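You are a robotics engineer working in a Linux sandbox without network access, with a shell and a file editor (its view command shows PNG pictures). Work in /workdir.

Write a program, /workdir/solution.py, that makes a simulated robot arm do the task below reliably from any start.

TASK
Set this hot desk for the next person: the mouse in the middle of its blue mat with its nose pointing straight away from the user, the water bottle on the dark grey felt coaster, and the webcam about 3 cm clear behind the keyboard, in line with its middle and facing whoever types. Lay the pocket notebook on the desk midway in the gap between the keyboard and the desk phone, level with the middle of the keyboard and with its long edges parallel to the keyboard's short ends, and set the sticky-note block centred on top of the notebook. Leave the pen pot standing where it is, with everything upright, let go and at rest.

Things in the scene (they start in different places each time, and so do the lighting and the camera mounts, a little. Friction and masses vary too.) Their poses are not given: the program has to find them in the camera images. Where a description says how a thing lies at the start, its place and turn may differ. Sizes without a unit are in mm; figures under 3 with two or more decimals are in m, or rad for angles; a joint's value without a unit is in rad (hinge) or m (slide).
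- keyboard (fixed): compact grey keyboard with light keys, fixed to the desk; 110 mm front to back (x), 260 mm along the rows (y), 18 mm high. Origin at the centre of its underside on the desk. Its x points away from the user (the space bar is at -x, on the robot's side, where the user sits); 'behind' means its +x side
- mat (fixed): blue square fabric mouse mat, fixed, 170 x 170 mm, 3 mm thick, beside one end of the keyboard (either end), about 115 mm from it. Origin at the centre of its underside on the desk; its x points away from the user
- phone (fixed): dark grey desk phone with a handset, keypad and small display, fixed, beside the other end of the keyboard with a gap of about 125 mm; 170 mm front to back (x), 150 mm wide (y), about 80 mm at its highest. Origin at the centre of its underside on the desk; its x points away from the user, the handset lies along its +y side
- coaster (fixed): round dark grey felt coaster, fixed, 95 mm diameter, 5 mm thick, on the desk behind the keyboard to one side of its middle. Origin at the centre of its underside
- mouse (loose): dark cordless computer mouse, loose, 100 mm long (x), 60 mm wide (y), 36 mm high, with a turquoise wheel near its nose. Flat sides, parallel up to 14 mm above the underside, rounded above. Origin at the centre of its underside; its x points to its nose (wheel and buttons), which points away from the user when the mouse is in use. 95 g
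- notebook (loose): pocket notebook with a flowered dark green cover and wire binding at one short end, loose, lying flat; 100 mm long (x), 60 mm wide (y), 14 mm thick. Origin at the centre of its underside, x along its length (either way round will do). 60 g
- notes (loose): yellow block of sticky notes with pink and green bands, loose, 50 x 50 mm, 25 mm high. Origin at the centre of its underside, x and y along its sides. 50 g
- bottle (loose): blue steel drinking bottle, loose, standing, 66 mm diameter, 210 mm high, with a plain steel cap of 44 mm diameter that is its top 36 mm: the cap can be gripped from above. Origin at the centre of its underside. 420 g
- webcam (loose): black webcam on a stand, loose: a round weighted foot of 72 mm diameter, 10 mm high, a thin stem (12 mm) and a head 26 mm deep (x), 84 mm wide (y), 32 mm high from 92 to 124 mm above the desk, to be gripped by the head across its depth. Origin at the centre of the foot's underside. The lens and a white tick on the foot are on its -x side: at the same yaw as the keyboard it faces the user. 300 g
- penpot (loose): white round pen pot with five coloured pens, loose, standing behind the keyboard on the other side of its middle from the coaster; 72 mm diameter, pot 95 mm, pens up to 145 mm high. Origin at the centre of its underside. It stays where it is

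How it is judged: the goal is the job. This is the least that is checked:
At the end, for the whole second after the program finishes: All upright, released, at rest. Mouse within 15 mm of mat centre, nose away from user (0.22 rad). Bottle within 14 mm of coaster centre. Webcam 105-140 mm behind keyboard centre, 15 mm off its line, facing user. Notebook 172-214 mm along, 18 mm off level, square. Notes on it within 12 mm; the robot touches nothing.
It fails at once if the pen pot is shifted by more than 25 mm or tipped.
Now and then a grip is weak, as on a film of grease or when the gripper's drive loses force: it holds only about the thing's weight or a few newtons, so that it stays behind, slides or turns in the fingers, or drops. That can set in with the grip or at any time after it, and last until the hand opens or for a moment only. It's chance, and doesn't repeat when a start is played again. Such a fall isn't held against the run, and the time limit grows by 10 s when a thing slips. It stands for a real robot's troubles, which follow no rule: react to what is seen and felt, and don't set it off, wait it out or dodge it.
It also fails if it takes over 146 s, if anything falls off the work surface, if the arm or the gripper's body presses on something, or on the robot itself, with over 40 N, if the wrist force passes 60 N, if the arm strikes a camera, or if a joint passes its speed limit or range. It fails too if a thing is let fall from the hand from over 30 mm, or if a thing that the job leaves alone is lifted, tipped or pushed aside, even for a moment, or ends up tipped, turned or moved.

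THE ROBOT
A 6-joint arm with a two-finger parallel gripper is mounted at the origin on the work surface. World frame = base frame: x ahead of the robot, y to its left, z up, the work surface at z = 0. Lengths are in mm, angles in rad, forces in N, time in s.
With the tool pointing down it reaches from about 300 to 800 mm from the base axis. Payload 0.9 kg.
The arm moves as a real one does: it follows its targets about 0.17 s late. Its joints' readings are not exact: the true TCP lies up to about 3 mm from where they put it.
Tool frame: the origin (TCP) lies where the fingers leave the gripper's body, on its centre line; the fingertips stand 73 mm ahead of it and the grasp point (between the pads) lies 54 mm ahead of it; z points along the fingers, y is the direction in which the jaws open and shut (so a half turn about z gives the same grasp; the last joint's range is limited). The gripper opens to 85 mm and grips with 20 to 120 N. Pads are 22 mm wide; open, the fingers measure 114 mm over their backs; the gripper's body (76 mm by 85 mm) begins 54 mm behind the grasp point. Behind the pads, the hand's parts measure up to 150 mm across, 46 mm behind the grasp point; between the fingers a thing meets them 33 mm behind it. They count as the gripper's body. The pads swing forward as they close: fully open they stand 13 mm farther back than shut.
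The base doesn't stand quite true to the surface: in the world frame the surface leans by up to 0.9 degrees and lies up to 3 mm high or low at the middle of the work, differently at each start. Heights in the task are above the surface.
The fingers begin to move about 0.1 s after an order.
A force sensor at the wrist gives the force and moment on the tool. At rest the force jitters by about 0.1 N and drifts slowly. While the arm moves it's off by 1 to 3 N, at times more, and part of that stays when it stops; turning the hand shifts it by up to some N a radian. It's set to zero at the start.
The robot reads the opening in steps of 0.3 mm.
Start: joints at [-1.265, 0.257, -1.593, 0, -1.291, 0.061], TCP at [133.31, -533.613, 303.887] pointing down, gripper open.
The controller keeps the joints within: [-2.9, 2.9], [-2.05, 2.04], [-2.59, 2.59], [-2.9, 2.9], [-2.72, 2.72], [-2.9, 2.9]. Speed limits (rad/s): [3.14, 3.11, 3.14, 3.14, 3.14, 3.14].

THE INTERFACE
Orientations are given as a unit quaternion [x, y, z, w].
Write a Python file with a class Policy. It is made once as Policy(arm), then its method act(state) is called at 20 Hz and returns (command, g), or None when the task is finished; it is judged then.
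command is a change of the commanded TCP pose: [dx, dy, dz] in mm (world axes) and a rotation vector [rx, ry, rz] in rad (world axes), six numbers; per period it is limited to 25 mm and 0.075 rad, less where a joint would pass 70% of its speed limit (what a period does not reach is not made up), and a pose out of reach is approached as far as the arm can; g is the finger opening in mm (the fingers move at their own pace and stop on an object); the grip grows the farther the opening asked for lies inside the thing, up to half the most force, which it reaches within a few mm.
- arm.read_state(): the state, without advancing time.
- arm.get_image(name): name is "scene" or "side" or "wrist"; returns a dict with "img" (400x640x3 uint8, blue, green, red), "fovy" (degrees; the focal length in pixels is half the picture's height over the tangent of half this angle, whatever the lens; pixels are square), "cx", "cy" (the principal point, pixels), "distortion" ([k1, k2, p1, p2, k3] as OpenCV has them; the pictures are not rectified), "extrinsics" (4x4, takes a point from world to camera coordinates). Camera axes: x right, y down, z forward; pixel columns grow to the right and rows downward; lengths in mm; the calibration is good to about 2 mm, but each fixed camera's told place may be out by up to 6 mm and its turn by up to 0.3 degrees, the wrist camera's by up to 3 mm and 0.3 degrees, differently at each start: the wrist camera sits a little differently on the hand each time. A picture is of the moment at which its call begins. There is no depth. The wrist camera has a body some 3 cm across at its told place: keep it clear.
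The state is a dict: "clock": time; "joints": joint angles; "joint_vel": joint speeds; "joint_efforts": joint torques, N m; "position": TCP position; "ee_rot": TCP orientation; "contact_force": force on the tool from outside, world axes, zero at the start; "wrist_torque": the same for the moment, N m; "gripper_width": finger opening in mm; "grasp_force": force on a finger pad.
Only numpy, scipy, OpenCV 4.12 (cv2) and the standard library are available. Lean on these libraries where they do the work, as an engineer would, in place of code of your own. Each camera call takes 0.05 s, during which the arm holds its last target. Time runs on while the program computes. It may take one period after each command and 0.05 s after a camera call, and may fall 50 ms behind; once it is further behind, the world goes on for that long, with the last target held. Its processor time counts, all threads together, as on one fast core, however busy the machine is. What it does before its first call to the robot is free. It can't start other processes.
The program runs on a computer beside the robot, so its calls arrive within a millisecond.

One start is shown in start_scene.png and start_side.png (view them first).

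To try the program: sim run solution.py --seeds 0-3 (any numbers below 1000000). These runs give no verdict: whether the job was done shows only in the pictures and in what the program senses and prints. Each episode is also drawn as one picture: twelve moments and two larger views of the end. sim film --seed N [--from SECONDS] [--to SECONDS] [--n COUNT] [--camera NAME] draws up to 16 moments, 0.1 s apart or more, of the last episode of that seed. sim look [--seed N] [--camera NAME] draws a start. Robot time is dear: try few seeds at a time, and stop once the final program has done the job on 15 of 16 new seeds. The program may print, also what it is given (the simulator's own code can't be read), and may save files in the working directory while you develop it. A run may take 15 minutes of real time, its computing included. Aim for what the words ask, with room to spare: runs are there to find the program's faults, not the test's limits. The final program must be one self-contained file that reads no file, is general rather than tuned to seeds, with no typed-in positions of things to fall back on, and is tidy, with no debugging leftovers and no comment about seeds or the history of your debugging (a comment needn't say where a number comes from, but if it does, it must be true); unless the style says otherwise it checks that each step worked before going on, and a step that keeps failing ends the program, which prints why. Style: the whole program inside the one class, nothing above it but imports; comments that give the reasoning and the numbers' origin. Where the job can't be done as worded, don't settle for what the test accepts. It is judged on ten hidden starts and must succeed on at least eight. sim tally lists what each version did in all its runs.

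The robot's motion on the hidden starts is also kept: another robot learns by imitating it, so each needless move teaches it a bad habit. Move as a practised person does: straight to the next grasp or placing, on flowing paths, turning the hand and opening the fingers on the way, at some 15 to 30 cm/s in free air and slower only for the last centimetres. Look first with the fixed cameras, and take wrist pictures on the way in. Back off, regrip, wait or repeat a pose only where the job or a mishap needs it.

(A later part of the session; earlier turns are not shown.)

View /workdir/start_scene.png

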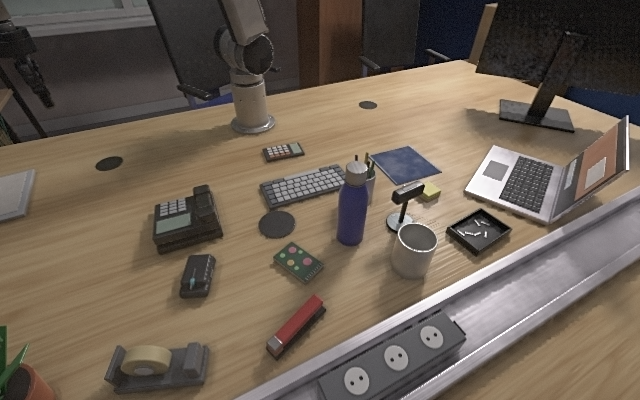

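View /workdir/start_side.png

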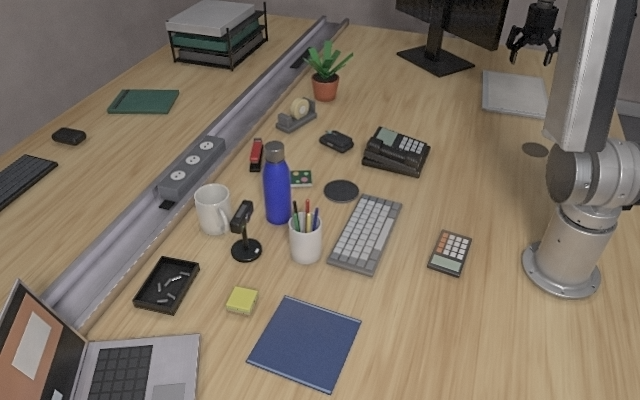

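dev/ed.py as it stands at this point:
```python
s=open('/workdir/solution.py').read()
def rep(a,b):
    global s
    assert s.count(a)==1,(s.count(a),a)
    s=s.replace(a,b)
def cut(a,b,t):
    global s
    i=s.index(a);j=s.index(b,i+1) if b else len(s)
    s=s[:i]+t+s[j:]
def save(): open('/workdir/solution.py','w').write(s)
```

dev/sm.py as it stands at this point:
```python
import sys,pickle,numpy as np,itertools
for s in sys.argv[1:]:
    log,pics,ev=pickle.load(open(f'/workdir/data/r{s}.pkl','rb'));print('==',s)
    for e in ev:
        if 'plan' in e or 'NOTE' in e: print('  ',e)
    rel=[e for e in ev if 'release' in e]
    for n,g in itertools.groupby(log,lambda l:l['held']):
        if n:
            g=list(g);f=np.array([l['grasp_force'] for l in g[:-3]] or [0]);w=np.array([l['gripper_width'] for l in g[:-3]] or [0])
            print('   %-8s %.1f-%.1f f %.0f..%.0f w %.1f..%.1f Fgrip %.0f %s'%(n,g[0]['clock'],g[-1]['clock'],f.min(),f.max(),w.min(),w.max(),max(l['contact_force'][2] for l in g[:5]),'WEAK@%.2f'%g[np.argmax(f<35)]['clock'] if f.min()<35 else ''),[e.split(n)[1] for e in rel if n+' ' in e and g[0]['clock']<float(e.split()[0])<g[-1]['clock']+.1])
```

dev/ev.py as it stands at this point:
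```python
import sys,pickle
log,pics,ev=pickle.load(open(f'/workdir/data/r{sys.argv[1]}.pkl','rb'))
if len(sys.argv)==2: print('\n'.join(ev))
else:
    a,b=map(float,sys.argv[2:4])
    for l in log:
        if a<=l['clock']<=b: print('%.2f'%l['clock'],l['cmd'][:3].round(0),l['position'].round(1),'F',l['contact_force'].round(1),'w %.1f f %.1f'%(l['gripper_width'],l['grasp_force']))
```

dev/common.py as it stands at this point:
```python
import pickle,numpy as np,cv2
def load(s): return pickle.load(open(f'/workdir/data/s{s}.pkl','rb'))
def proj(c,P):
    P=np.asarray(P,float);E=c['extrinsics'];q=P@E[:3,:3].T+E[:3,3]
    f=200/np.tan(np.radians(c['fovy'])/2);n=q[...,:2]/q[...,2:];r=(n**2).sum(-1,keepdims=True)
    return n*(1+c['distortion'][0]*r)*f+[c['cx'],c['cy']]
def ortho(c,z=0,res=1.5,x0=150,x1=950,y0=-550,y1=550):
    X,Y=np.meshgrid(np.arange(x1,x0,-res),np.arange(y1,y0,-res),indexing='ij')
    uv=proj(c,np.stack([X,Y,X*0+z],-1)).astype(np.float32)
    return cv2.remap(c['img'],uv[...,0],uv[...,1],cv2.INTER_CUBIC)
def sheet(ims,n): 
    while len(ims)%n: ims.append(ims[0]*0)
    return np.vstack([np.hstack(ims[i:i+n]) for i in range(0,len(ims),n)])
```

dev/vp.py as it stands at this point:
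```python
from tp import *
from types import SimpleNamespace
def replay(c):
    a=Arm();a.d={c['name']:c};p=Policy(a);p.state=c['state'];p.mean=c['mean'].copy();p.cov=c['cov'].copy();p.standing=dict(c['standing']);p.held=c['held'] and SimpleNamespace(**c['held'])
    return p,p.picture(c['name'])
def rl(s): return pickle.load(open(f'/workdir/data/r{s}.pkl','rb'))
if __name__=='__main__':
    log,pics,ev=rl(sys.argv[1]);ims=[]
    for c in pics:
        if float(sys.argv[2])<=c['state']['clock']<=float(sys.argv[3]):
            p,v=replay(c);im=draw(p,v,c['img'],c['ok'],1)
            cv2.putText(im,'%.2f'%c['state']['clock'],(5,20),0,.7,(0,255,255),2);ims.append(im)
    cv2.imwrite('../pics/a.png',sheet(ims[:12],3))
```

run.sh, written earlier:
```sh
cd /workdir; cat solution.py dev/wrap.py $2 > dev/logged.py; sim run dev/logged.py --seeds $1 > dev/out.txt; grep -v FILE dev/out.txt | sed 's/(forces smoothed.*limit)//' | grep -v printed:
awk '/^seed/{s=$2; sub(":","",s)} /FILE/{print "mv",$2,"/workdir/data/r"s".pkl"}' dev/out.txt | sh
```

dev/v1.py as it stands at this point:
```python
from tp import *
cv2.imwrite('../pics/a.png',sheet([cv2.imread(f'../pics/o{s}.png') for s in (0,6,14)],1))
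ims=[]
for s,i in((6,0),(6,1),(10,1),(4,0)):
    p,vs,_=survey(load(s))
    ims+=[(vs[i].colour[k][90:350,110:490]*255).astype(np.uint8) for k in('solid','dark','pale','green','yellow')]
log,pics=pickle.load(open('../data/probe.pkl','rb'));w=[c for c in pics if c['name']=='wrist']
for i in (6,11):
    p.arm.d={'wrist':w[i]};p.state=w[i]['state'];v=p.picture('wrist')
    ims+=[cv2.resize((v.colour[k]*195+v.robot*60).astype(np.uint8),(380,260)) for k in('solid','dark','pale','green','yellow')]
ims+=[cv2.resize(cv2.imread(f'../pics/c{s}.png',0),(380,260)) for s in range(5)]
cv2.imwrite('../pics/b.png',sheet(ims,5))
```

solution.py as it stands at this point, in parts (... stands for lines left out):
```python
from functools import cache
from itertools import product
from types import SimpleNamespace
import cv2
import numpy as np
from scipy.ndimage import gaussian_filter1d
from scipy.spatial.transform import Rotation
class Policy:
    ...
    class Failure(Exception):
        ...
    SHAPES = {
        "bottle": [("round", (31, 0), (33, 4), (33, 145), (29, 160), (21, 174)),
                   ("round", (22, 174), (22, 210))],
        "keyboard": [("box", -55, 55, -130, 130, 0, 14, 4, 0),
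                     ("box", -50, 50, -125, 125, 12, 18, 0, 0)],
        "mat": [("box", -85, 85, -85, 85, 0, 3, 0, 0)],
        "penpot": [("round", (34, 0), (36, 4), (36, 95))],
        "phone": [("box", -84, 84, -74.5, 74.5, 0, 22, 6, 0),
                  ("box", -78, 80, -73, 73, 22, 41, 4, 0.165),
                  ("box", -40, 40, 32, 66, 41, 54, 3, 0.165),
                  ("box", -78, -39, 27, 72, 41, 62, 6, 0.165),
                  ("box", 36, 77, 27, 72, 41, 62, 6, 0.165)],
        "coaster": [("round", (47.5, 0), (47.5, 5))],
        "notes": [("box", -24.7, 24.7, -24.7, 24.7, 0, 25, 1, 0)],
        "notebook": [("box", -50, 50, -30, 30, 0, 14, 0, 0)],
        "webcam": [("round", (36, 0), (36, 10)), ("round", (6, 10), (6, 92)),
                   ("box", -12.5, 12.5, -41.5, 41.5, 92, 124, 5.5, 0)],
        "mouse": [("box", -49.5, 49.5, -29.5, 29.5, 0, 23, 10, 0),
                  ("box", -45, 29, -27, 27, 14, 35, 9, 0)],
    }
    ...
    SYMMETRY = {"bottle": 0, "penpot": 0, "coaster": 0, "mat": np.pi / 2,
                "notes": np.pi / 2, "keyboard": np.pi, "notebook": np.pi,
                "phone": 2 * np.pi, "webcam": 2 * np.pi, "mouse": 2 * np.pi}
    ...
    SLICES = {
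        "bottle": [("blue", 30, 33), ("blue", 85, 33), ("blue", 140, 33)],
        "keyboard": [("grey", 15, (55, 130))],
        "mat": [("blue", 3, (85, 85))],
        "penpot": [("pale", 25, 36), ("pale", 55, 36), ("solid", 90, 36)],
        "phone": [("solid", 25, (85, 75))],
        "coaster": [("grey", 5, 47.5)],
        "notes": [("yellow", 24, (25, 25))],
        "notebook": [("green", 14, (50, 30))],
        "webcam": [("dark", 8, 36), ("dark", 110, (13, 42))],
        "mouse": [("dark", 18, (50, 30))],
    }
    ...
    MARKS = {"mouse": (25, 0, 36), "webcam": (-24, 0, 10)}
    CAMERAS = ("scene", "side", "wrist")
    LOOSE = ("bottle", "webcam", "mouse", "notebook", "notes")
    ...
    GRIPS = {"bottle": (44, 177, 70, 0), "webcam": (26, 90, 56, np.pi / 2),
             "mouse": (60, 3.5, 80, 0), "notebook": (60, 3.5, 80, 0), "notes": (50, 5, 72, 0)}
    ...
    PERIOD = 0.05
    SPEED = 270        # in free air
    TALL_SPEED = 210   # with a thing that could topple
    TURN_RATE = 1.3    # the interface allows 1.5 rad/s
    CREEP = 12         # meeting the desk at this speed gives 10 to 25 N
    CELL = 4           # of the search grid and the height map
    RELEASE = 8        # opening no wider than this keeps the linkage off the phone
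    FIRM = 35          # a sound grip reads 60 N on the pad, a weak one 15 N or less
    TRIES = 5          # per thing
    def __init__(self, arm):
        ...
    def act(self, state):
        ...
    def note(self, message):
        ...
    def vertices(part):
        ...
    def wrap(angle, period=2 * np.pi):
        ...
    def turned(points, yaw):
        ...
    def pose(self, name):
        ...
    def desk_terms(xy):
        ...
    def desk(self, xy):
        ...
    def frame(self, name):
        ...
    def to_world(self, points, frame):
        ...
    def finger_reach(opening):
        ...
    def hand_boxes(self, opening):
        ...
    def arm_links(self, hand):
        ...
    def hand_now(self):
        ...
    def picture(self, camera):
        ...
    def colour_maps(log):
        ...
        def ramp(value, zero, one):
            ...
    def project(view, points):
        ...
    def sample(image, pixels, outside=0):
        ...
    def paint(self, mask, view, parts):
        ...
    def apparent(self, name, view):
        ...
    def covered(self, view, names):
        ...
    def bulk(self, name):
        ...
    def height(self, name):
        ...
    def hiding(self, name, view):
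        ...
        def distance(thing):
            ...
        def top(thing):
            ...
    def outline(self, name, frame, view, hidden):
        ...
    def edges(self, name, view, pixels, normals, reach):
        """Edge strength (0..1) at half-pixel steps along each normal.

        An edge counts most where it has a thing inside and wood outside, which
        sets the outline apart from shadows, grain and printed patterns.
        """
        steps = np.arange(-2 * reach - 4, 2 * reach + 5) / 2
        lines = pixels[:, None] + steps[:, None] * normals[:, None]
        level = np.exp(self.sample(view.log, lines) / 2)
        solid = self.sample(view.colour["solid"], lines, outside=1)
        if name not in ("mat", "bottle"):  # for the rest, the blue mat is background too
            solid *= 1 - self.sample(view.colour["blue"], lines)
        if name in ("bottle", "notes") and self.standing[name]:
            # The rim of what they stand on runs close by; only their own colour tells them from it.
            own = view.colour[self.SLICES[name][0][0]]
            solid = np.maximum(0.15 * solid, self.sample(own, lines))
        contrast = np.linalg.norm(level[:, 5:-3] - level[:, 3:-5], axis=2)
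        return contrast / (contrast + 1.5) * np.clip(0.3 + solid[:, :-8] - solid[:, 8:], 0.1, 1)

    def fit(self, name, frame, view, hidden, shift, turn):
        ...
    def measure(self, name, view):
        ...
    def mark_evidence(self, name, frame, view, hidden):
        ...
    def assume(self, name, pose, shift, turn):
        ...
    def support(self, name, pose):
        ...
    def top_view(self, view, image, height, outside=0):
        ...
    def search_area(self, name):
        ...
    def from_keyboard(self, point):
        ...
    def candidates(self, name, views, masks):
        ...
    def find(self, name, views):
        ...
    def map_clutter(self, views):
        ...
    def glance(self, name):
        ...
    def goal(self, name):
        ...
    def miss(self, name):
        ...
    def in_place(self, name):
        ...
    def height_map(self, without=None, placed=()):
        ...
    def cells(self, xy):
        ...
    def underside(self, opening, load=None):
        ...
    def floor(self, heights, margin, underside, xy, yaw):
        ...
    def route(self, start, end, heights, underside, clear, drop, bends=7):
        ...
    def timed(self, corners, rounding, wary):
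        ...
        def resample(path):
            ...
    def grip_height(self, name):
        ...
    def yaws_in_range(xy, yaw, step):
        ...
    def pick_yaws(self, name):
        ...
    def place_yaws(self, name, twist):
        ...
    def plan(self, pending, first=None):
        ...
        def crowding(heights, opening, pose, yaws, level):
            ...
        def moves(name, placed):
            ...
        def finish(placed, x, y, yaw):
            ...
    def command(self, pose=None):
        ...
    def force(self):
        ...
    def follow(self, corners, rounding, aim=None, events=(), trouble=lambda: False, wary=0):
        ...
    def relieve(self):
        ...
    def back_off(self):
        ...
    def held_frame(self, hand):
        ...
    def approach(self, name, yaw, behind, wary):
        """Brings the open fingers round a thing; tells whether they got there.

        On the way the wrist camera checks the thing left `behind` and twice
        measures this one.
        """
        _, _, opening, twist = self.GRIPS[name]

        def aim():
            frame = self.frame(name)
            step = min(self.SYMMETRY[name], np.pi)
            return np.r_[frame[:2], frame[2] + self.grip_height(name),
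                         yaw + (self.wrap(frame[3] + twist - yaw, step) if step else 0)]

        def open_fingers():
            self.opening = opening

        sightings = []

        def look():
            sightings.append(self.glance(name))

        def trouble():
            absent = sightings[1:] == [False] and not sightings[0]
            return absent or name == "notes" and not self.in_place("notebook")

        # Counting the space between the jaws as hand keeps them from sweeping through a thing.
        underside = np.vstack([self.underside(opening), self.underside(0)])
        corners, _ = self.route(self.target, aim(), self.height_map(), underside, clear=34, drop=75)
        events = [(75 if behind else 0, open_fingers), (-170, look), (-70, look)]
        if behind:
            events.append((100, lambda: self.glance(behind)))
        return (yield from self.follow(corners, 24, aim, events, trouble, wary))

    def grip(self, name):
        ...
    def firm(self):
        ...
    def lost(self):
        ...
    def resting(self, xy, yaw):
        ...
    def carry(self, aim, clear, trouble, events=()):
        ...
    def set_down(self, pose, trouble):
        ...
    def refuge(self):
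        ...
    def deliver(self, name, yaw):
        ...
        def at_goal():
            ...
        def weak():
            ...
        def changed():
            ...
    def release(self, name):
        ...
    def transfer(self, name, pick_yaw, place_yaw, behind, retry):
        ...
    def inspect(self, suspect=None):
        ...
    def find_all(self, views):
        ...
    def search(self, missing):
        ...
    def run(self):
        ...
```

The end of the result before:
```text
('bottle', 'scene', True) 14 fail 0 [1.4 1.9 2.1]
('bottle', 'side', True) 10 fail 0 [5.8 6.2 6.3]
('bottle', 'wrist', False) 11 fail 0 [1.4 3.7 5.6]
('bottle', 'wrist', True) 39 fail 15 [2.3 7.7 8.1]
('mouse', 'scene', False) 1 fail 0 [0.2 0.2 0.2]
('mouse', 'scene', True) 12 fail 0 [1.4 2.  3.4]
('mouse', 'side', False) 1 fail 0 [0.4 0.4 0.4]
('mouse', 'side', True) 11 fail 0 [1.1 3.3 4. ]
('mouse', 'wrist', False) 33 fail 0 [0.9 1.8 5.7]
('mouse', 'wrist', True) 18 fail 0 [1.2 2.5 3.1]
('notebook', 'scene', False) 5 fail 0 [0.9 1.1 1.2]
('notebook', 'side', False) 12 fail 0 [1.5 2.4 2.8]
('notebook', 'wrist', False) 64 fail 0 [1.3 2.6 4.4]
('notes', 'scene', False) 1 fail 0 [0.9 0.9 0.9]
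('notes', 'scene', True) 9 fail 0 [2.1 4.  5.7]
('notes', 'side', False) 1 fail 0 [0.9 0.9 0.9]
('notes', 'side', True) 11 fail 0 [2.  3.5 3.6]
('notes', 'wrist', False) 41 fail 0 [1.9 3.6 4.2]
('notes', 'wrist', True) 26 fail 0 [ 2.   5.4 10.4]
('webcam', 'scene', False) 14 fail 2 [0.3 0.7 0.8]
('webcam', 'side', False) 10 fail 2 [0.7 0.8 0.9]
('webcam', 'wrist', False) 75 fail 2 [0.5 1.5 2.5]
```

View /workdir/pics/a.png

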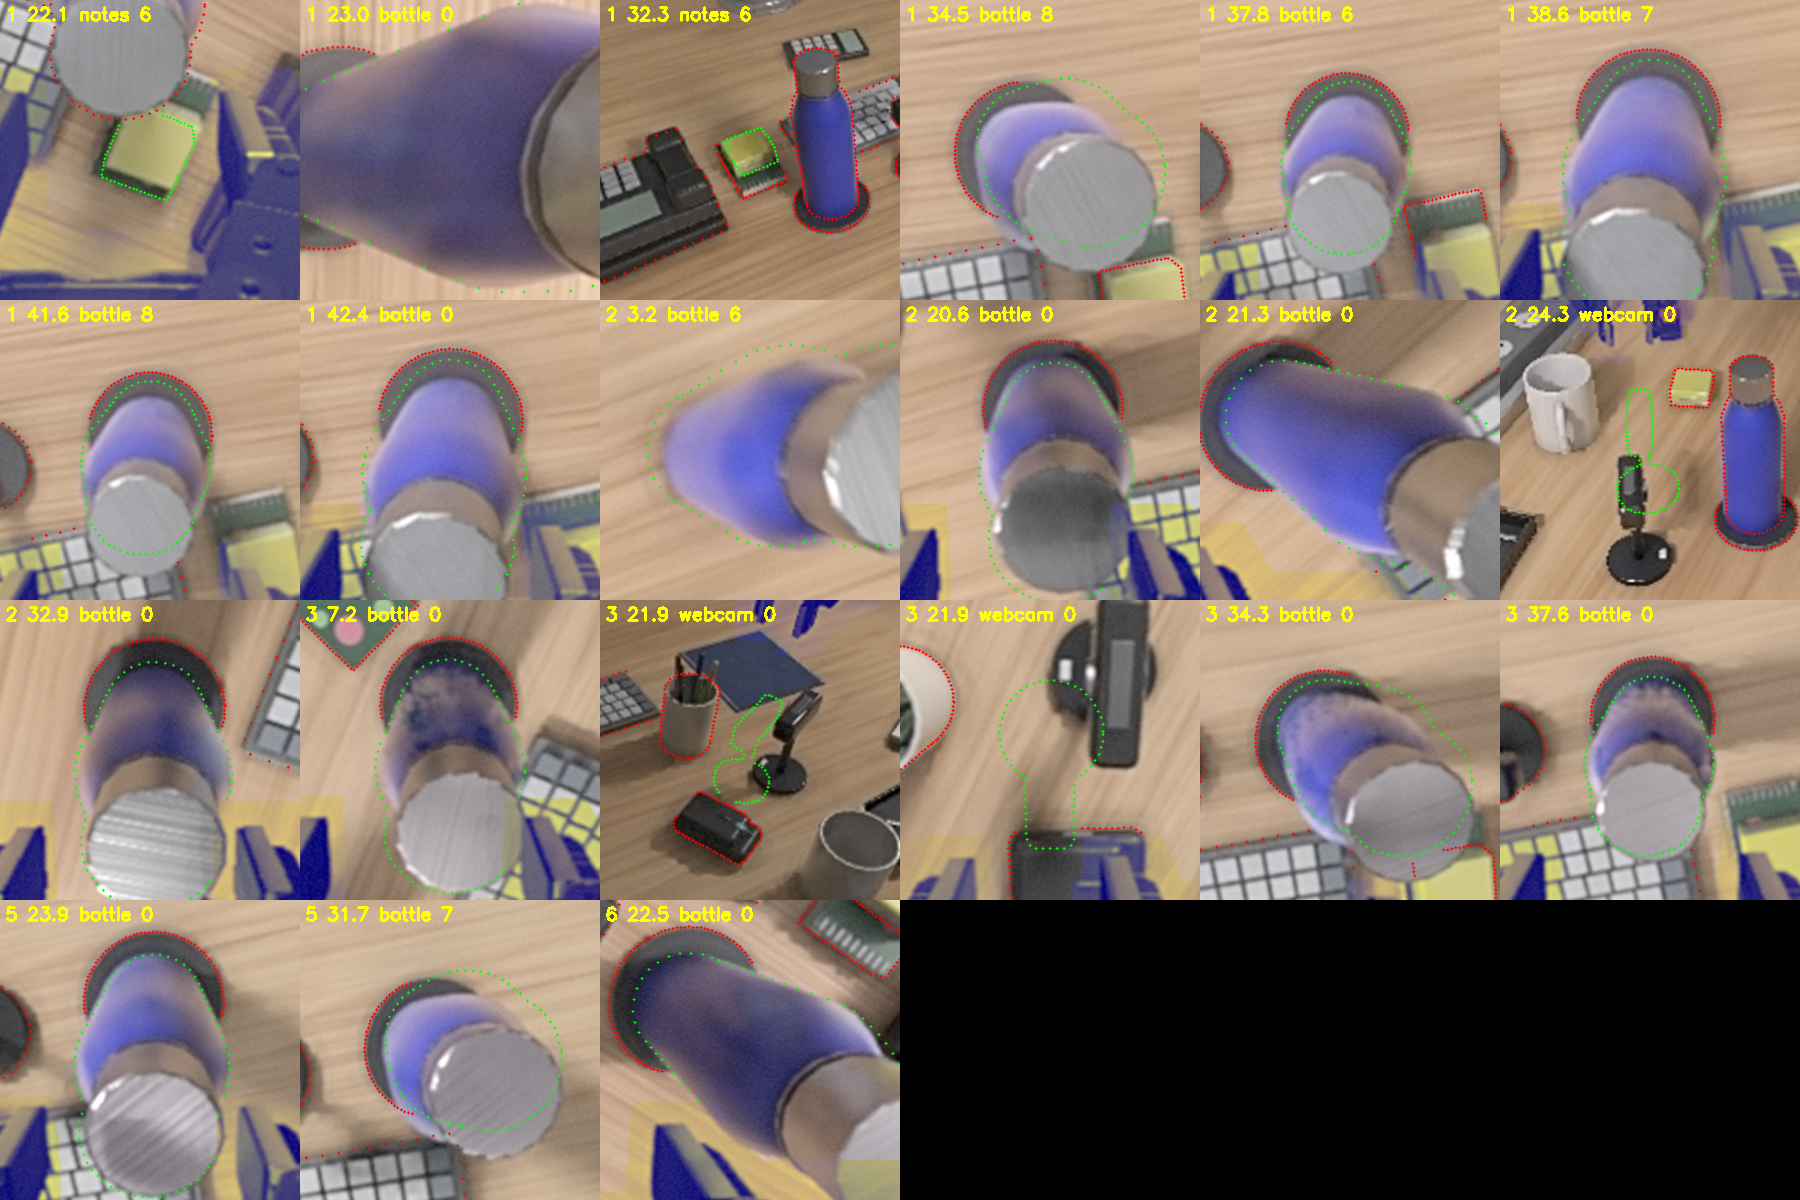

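```bash
cd /workdir/dev; python3 - <<'E'
from ed import *
rep('''        if name in ("bottle", "notes") and self.standing[name]:
            # The rim of what they stand on runs close by; only their own colour tells them from it.
''','''        if self.standing[name] and (name == "notes" or name == "bottle" and view.camera != "wrist"):
            # The rim of what these stand on runs close by, and their own colour tells
            # them from it (except from above, where the bottle mirrors the desk).
''')
cut('''        sightings = []
''','        # Counting the space','''        sightings = []

        def look():
            sightings.append(self.glance(name))
            if sightings[1:] == [False] and not sightings[0]:  # get a second opinion
                sightings.append(self.measure(name, self.picture("scene")))

        def trouble():
            return sightings[2:] == [False] or name == "notes" and not self.in_place("notebook")

''')
save()
E
sh run.sh 7-12; python3 sm.py 7 8 9 10 11 12
```

```text
seed 7: ran (37.59 s, 0.84 s of it while the program computed)
  peaks : {'wrist_N': 25.94, 'joint_speed': 0.39}
    22.2 s: the grip on the webcam has weakened
    36.1 s: the desk is set
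    miss {'bottle': (0.8, 0.0), 'webcam': (0.36, 0.02), 'mouse': (1.3, 0.01), 'notebook': (5.25, 0.01), 'notes': (0.9, 0.01)}
seed 8: ran (31.82 s, 0.88 s of it while the program computed)
  peaks : {'wrist_N': 24.05, 'joint_speed': 0.34}
    30.4 s: the desk is set
    miss {'bottle': (1.22, 0.0), 'webcam': (1.28, 0.01), 'mouse': (1.01, 0.01), 'notebook': (4.42, 0.01), 'notes': (1.83, 0.02)}
seed 9: ran (32.29 s, 0.89 s of it while the program computed)
  peaks : {'wrist_N': 23.33, 'joint_speed': 0.43}
    30.8 s: the desk is set
    miss {'bottle': (3.94, 0.0), 'webcam': (1.5, 0.0), 'mouse': (0.71, 0.02), 'notebook': (0.91, 0.0), 'notes': (1.88, 0.0)}
seed 10: ran (32.61 s, 0.91 s of it while the program computed)
  peaks : {'wrist_N': 24.65, 'joint_speed': 0.45}
    31.2 s: the desk is set
    miss {'bottle': (2.42, 0.0), 'webcam': (0.85, 0.01), 'mouse': (2.08, 0.0), 'notebook': (1.07, 0.0), 'notes': (1.56, 0.01)}
seed 11: ran (40.18 s, 0.88 s of it while the program computed)
  peaks : {'wrist_N': 24.12, 'joint_speed': 0.43}
    16.5 s: the grip on the mouse has weakened
    38.7 s: the desk is set
    miss {'bottle': (2.49, 0.0), 'webcam': (1.09, 0.01), 'mouse': (0.39, 0.0), 'notebook': (1.06, 0.0), 'notes': (0.97, 0.01)}
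seed 12: ran (32.75 s, 0.8 s of it while the program computed)
  peaks : {'wrist_N': 23.16, 'joint_speed': 0.37}
    31.3 s: the desk is set
    miss {'bottle': (0.63, 0.0), 'webcam': (0.57, 0.0), 'mouse': (2.23, 0.01), 'notebook': (1.21, 0.0), 'notes': (0.81, 0.01)}
seed 7 drawn, picture: /workdir/pics/film_38_7.png
seed 8 drawn, picture: /workdir/pics/film_38_8.png
seed 9 drawn, picture: /workdir/pics/film_38_9.png
seed 10 drawn, picture: /workdir/pics/film_38_10.png
seed 11 drawn, picture: /workdir/pics/film_38_11.png
seed 12 drawn, picture: /workdir/pics/film_38_12.png
6 run
== 7
   0.00 plan [('notebook', 0.1, -0.04), ('bottle', -0.2, -0.24), ('notes', -0.57, -1.61), ('webcam', -1.99, -1.61), ('mouse', -0.56, -0.02)]
   22.19 NOTE the grip on the webcam has weakened
   24.09 plan [('webcam', -2.0, -1.6), ('mouse', -0.56, -0.02)]
   36.14 NOTE the desk is set
   notebook 4.3-6.8 f 62..66 w 57.9..58.2 Fgrip 27  [' dz 0.9 F [-3.6  1.9 22.8]']
   bottle   9.5-12.2 f 61..63 w 42.6..42.6 Fgrip 12  [' dz 1.0 F [-1.2 -1.3  4.2]']
   notes    14.7-18.2 f 63..66 w 48.8..48.8 Fgrip 19  [' dz -0.3 F [-1.2 -0.3 19.8]']
   webcam   21.9-23.1 f 7..61 w 25.3..25.8 Fgrip 5 WEAK@22.19 [' dz 30.1 F [-0.8 -0.   1.2]']
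   webcam   26.3-29.7 f 59..61 w 25.3..25.3 Fgrip 4  [' dz -0.7 F [-3.4  1.4 10.5]']
   mouse    32.1-35.2 f 66..68 w 58.8..58.8 Fgrip 22  [' dz 1.6 F [-3.7 -2.9 14.9]']
== 8
   0.00 plan [('notebook', 0.1, 0.04), ('notes', -0.32, 0.04), ('bottle', -0.2, -0.68), ('webcam', -0.77, -1.53), ('mouse', -0.59, 0.03)]
   30.38 NOTE the desk is set
   notebook 4.5-8.1 f 63..66 w 57.9..57.9 Fgrip 23  [' dz 2.1 F [-0.9 -2.3 23.1]']
   notes    10.8-13.2 f 65..67 w 48.8..48.8 Fgrip 2  [' dz 1.1 F [-1.2 -1.6 24.2]']
   bottle   16.1-18.3 f 61..63 w 42.6..42.6 Fgrip 13  [' dz 0.6 F [-0.5 -2.   6.7]']
   webcam   21.1-23.4 f 61..62 w 25.3..25.3 Fgrip 8  [' dz 0.6 F [-3.  -0.5 12.2]']
   mouse    25.9-29.4 f 67..69 w 58.8..58.8 Fgrip 19  [' dz 1.0 F [ 0.2  2.8 15. ]']
== 9
   0.00 plan [('webcam', -1.76, -1.53), ('bottle', -0.2, -0.16), ('notebook', 0.35, 0.04), ('mouse', 0.47, 0.09), ('notes', -0.29, -1.53)]
   30.84 NOTE the desk is set
   webcam   4.3-7.7 f 60..62 w 25.3..25.3 Fgrip 7  [' dz -1.2 F [-0.7 -2.1  7.9]']
   bottle   10.2-12.4 f 60..66 w 42.3..42.6 Fgrip 10  [' dz 2.5 F [ 0.1 -1.   4.8]']
   notebook 15.0-17.5 f 63..67 w 57.9..57.9 Fgrip 24  [' dz 1.6 F [-4.5  1.1 23.5]']
   mouse    20.2-23.9 f 67..70 w 58.8..58.8 Fgrip 20  [' dz 2.4 F [-2.   3.4 15. ]']
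   notes    26.4-29.9 f 64..66 w 48.6..48.8 Fgrip 17  [' dz 1.5 F [-3.3 -1.8 17.9]']
== 10
   0.00 plan [('mouse', 0.02, -0.02), ('webcam', -0.97, -1.63), ('notebook', -0.13, -0.06), ('bottle', 0.32, 0.26), ('notes', 0.36, -0.06)]
   31.16 NOTE the desk is set
   mouse    4.4-8.6 f 67..69 w 58.8..58.8 Fgrip 20  [' dz 0.9 F [-1.4 -2.4 11.4]']
   webcam   11.0-13.7 f 59..61 w 25.3..25.3 Fgrip 5  [' dz 0.9 F [-0.6  2.3 10.3]']
   notebook 16.5-19.2 f 64..67 w 58.2..58.2 Fgrip 23  [' dz 1.8 F [-3.7  1.2 24.5]']
   bottle   22.3-24.6 f 61..63 w 42.6..42.6 Fgrip 13  [' dz 1.2 F [ 1.  -1.3  2.9]']
   notes    27.0-30.2 f 63..66 w 48.8..48.8 Fgrip 17  [' dz 1.8 F [-1.9  2.  23.9]']
== 11
   0.00 plan [('bottle', -0.2, 0.25), ('notebook', 0.3, -0.08), ('mouse', -0.18, -0.1), ('webcam', 0.73, 1.49), ('notes', 1.11, 1.49)]
   16.53 NOTE the grip on the mouse has weakened
   20.08 plan [('mouse', -0.14, -0.11), ('webcam', -2.42, -1.65), ('notes', -2.01, -1.65)]
   38.73 NOTE the desk is set
   bottle   4.8-7.2 f 61..63 w 42.6..42.6 Fgrip 14  [' dz -0.3 F [-0.1  0.2  6.4]']
   notebook 9.8-12.4 f 61..66 w 57.7..57.9 Fgrip 25  [' dz 0.4 F [-3.1 -0.9 20.4]']
   mouse    15.3-19.1 f 22..70 w 58.8..59.6 Fgrip 21 WEAK@16.53 [' dz -0.7 F [0.1 0.5 2.3]']
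   mouse    22.1-24.8 f 66..69 w 58.8..58.8 Fgrip 25  [' dz 0.5 F [-2.5  4.4 22. ]']
   webcam   28.2-31.5 f 60..61 w 25.3..25.3 Fgrip 9  [' dz -0.6 F [-3.8  0.3 11.4]']
   notes    34.0-37.8 f 64..66 w 48.8..48.8 Fgrip 20  [' dz 0.1 F [-3.4 -1.7 16.6]']
== 12
   0.00 plan [('mouse', -0.53, -0.08), ('notebook', -0.07, -0.05), ('bottle', 0.32, 0.8), ('webcam', 1.44, 1.52), ('notes', 0.31, -0.05)]
   31.30 NOTE the desk is set
   mouse    5.0-8.4 f 67..70 w 58.8..58.8 Fgrip 19  [' dz 2.6 F [-1.7 -1.7  8. ]']
   notebook 10.6-13.9 f 64..67 w 58.2..58.2 Fgrip 23  [' dz -0.7 F [-3.5  2.4 22.6]']
   bottle   16.6-20.1 f 61..63 w 42.6..42.6 Fgrip 15  [' dz 1.5 F [-0.9  0.8  3.5]']
   webcam   22.6-24.8 f 60..62 w 25.3..25.3 Fgrip 9  [' dz 0.5 F [-2.1 -1.1  9.3]']
   notes    27.2-30.4 f 63..65 w 48.8..48.8 Fgrip 19  [' dz 1.2 F [-2.8  1.9 23.5]']
```

```bash
cd /workdir/dev; python3 ev.py 7 22 23.2; python3 ev.py 11 16.4 19.1 | awk 'NR%3==0'; for s in 7 8; do python3 ev.py $s | grep -E "(meas|release|gripped) (notebook|keyb|phone)" | grep -v None; echo; done
cat > end.py <<'E'
import sys,glob,cv2
from common import *
ims=[]
for s in sys.argv[1:]:
    f=max(glob.glob(f'../pics/film_*_{s}.png'),key=lambda f:int(f.split('_')[1]));im=cv2.imread(f)[675:,600:][110:440,120:520]
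    im=cv2.resize(im,None,fx=1.2,fy=1.2,interpolation=cv2.INTER_CUBIC);cv2.putText(im,s,(5,20),0,.7,(0,255,255),2);ims.append(im)
    c=[c for c in pickle.load(open(f'../data/r{s}.pkl','rb'))[1] if c['name']=='scene'][-1]
    ims.append(cv2.resize(c['img'][60:324,135:455],(480,396),interpolation=cv2.INTER_CUBIC))
cv2.imwrite('../pics/a.png',sheet(ims,4))
E
cat > tr.py <<'E'
from vp import *
ims=[]
for s in sys.argv[1:]:
    log,pics,ev=rl(s);o=ortho(pics[1],res=1.6,x0=250,x1=850,y0=-520,y1=504);g=np.full_like(o,255)
    for a,b in zip(log,log[1:]):
        f=lambda l:(int((504-l['position'][1])/1.6),int((850-l['position'][0])/1.6));col=(0,0,255) if a['held'] else (0,140,0)
        cv2.line(o,f(a),f(b),col,1,16)
    g=np.full((o.shape[0],1280,3),255,np.uint8);T=np.array([l['clock'] for l in log]);P=np.array([l['position'] for l in log]);v=np.linalg.norm(np.diff(P,axis=0),axis=1)/np.diff(T)
    cv2.polylines(g,[np.int32(np.c_[T[1:]*1280/T[-1],370-v])],0,(255,0,0));cv2.polylines(g,[np.int32(np.c_[T*1280/T[-1],370-P[:,2]*.9])],0,(0,0,255))
    ims.append(np.hstack([o,g]))
cv2.imwrite('../pics/b.png',sheet(ims,1))
E
python3 end.py 7 8 9 10 11 12; python3 tr.py 8 9 10 11
```

View /workdir/pics/a.png

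View /workdir/pics/b.png

```text
22.04 [618. 303. 175.] [617.7 303.7 166.1] F [-0.7 -0.7  5.1] w 25.3 f 60.5
22.09 [618. 302. 182.] [617.7 303.7 166.1] F [-0.6 -0.5  5. ] w 25.3 f 60.5
22.14 [620. 298. 190.] [617.4 303.5 166.1] F [1.6 0.1 0.5] w 25.3 f 59.4
22.19 [619. 298. 191.] [616.  302.8 166.7] F [-0.5 -0.1 -3.3] w 25.8 f 25.1
22.24 [619. 298. 193.] [615.  302.1 170. ] F [-0.8  0.  -2.1] w 25.8 f 12.6
22.29 [619. 299. 195.] [615.6 301.5 176.1] F [-0.6 -1.2 -1.2] w 25.8 f 10.1
22.34 [619. 299. 197.] [616.8 300.9 182.5] F [-0.4 -0.3 -0.4] w 25.8 f 8.1
22.39 [619. 299. 198.] [617.7 300.3 187.8] F [-0.2 -0.5  0. ] w 25.8 f 6.7
22.44 [619. 299. 198.] [618.2 299.9 191.6] F [ 0.1 -0.4 -0.1] w 25.8 f 7.2
22.49 [619. 299. 199.] [618.3 299.6 194.1] F [-0.3 -0.4 -0.9] w 25.6 f 10.4
22.54 [619. 299. 198.] [618.3 299.4 195.8] F [-0.5 -0.3 -0.9] w 25.6 f 11.1
22.59 [619. 299. 197.] [618.3 299.3 196.9] F [-0.5 -0.3 -0.9] w 25.6 f 11.1
22.64 [619. 299. 196.] [618.3 299.3 197.7] F [-0.3 -0.1 -0.9] w 25.6 f 11.1
22.69 [619. 299. 194.] [618.3 299.2 197.9] F [-0.3  0.  -0.6] w 25.6 f 11.2
22.74 [619. 299. 193.] [618.4 299.2 197.9] F [-0.4  0.3 -0.3] w 25.6 f 11.2
22.79 [619. 299. 192.] [618.4 299.1 197.9] F [-0.2  0.3 -0.6] w 25.6 f 11.2
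22.84 [619. 299. 191.] [618.5 299.1 197.9] F [-0.7  0.1  0. ] w 25.6 f 11.2
22.89 [619. 299. 190.] [618.9 299.2 197.9] F [-0.8 -0.3  0.2] w 25.6 f 11.2
22.94 [619. 299. 188.] [619.6 299.5 197.9] F [-0.8 -0.7  0.2] w 25.6 f 11.2
22.99 [620. 300. 198.] [619.9 299.6 197.5] F [-1.  -0.3  1.5] w 25.6 f 11.7
23.04 [620. 300. 198.] [620.  299.6 196.2] F [-0.8 -0.   1.2] w 25.6 f 13.2
23.09 [620. 300. 198.] [619.9 299.5 195.1] F [ 0.7 -0.4  1.5] w 25.6 f 14.3
23.14 [620. 300. 198.] [619.8 299.3 194.9] F [0.8 0.3 0.4] w 25.6 f 14.5
23.19 [620. 300. 199.] [619.2 299.  195.2] F [-0.2 -0.3  0. ] w 31.5 f 0.0
16.53 [ 610. -133.  124.] [626.7 -97.9 123.2] F [ 0.2 -0.7 -0.3] w 59.4 f 31.9
16.68 [ 612. -118.  125.] [ 612.8 -127.9  125.2] F [-0.6 -1.6 -0.7] w 59.6 f 23.0
16.83 [615. -99. 118.] [ 611.2 -125.7  125.6] F [ 0.1 -0.8 -0.6] w 59.6 f 22.9
16.98 [615. -95. 109.] [ 614.6 -106.3  123.6] F [ 0.6  0.4 -0.9] w 59.6 f 22.9
17.13 [616. -94. 105.] [616.  -96.4 115.5] F [ 0.8  0.4 -1.3] w 59.6 f 22.9
17.28 [616. -94. 102.] [615.5 -94.8 108. ] F [ 0.2  0.1 -1.1] w 59.6 f 22.9
17.43 [616. -94.  99.] [615.7 -94.7 104.4] F [ 0.3  0.2 -1. ] w 59.6 f 22.9
17.58 [616. -94.  95.] [615.6 -94.6 100.7] F [ 0.7  0.4 -0.9] w 59.6 f 22.9
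17.73 [616. -94.  91.] [615.6 -94.4  97. ] F [ 0.5 -0.2 -1. ] w 59.6 f 22.9
17.88 [616. -94.  88.] [615.6 -94.4  93.3] F [ 0.5 -0.1 -0.6] w 59.6 f 22.9
18.03 [616. -94.  84.] [615.6 -94.3  89.7] F [ 0.5 -0.1 -1. ] w 59.6 f 22.9
18.18 [616. -94.  81.] [615.6 -94.3  86.1] F [ 0.5 -0.1 -0.9] w 59.6 f 22.9
18.33 [616. -94.  77.] [615.6 -94.3  82.5] F [ 0.4  0.1 -1. ] w 59.6 f 22.9
18.48 [616. -94.  74.] [615.6 -94.3  78.9] F [ 0.5  0.1 -1.1] w 59.6 f 22.9
18.63 [616. -94.  72.] [615.5 -94.3  75.5] F [ 0.   0.2 -1.2] w 59.6 f 22.9
18.78 [616. -94.  70.] [615.6 -94.3  73.4] F [ 0.4  0.3 -0.8] w 59.6 f 22.9
18.93 [616. -94.  69.] [615.6 -94.3  71.7] F [0.1 0.2 0.5] w 59.6 f 23.1
19.08 [616. -94.  71.] [615.8 -94.3  70.6] F [0.7 0.4 2.1] w 59.6 f 22.9
2.84   meas phone wrist True [-0.98 -0.95 -0.17 -0.  ]
2.84   meas notebook wrist True [ 2.04 -0.87  0.55 -0.  ]
3.24   meas notebook wrist True [ 0.5  -0.1   0.01  0.  ]
4.29 gripped notebook True w 58.2 f 63 [ -0.6   0.  -73.4   0. ]
5.44   meas phone wrist True [-0.27  0.38 -0.34 -0.01]
6.69 release notebook dz 0.9 F [-3.6  1.9 22.8]
7.44   meas phone wrist True [-0.09 -0.56 -0.4  -0.  ]
7.44   meas notebook wrist True [-0.89  0.94 -0.24  0.  ]
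8.09   meas keyboard wrist True [ 0.65 -0.13 -0.11  0.01]
8.09   meas phone wrist True [-0.12  0.14 -0.08 -0.  ]
8.49   meas phone wrist True [-0.21  0.13  0.02  0.  ]
10.89   meas phone wrist True [-0.17  0.09 -0.05 -0.  ]
12.79   meas keyboard wrist True [ 0.9   0.48 -0.26  0.  ]
13.24   meas keyboard wrist True [-0.01  0.19 -0.05  0.  ]
16.74   meas notebook wrist True [ 0.39 -0.49  0.1  -0.  ]
24.09   meas notebook side True [ 0.22 -0.62  0.14 -0.  ]
28.19   meas keyboard wrist True [-0.17 -0.16 -0.03  0.  ]
30.34   meas keyboard wrist True [ 0.12 -0.2   0.   -0.  ]
30.59   meas keyboard wrist True [-0.03 -0.01 -0.01  0.  ]

3.02   meas notebook wrist True [-1.38  0.1  -0.75 -0.  ]
3.42   meas notebook wrist True [-0.1   0.02 -0.01 -0.  ]
4.47 gripped notebook True w 57.9 f 64 [ -0.8   0.  -73.6   0. ]
6.83   meas keyboard wrist True [-0.33  2.33 -0.93  0.  ]
7.97 release notebook dz 2.1 F [-0.9 -2.3 23.1]
8.68   meas notebook wrist True [-1.78 -0.35 -0.07 -0.  ]
13.82   meas keyboard wrist True [ 0.44 -0.63 -0.02 -0.  ]
14.62   meas keyboard wrist True [ 0.41  0.03 -0.08 -0.  ]
18.93   meas keyboard wrist True [ 0.3  -0.75  0.05 -0.  ]
23.93   meas keyboard wrist True [ 0.26  0.38  0.06 -0.  ]
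30.38   meas notebook side True [ 0.63 -0.58  0.12  0.  ]
```

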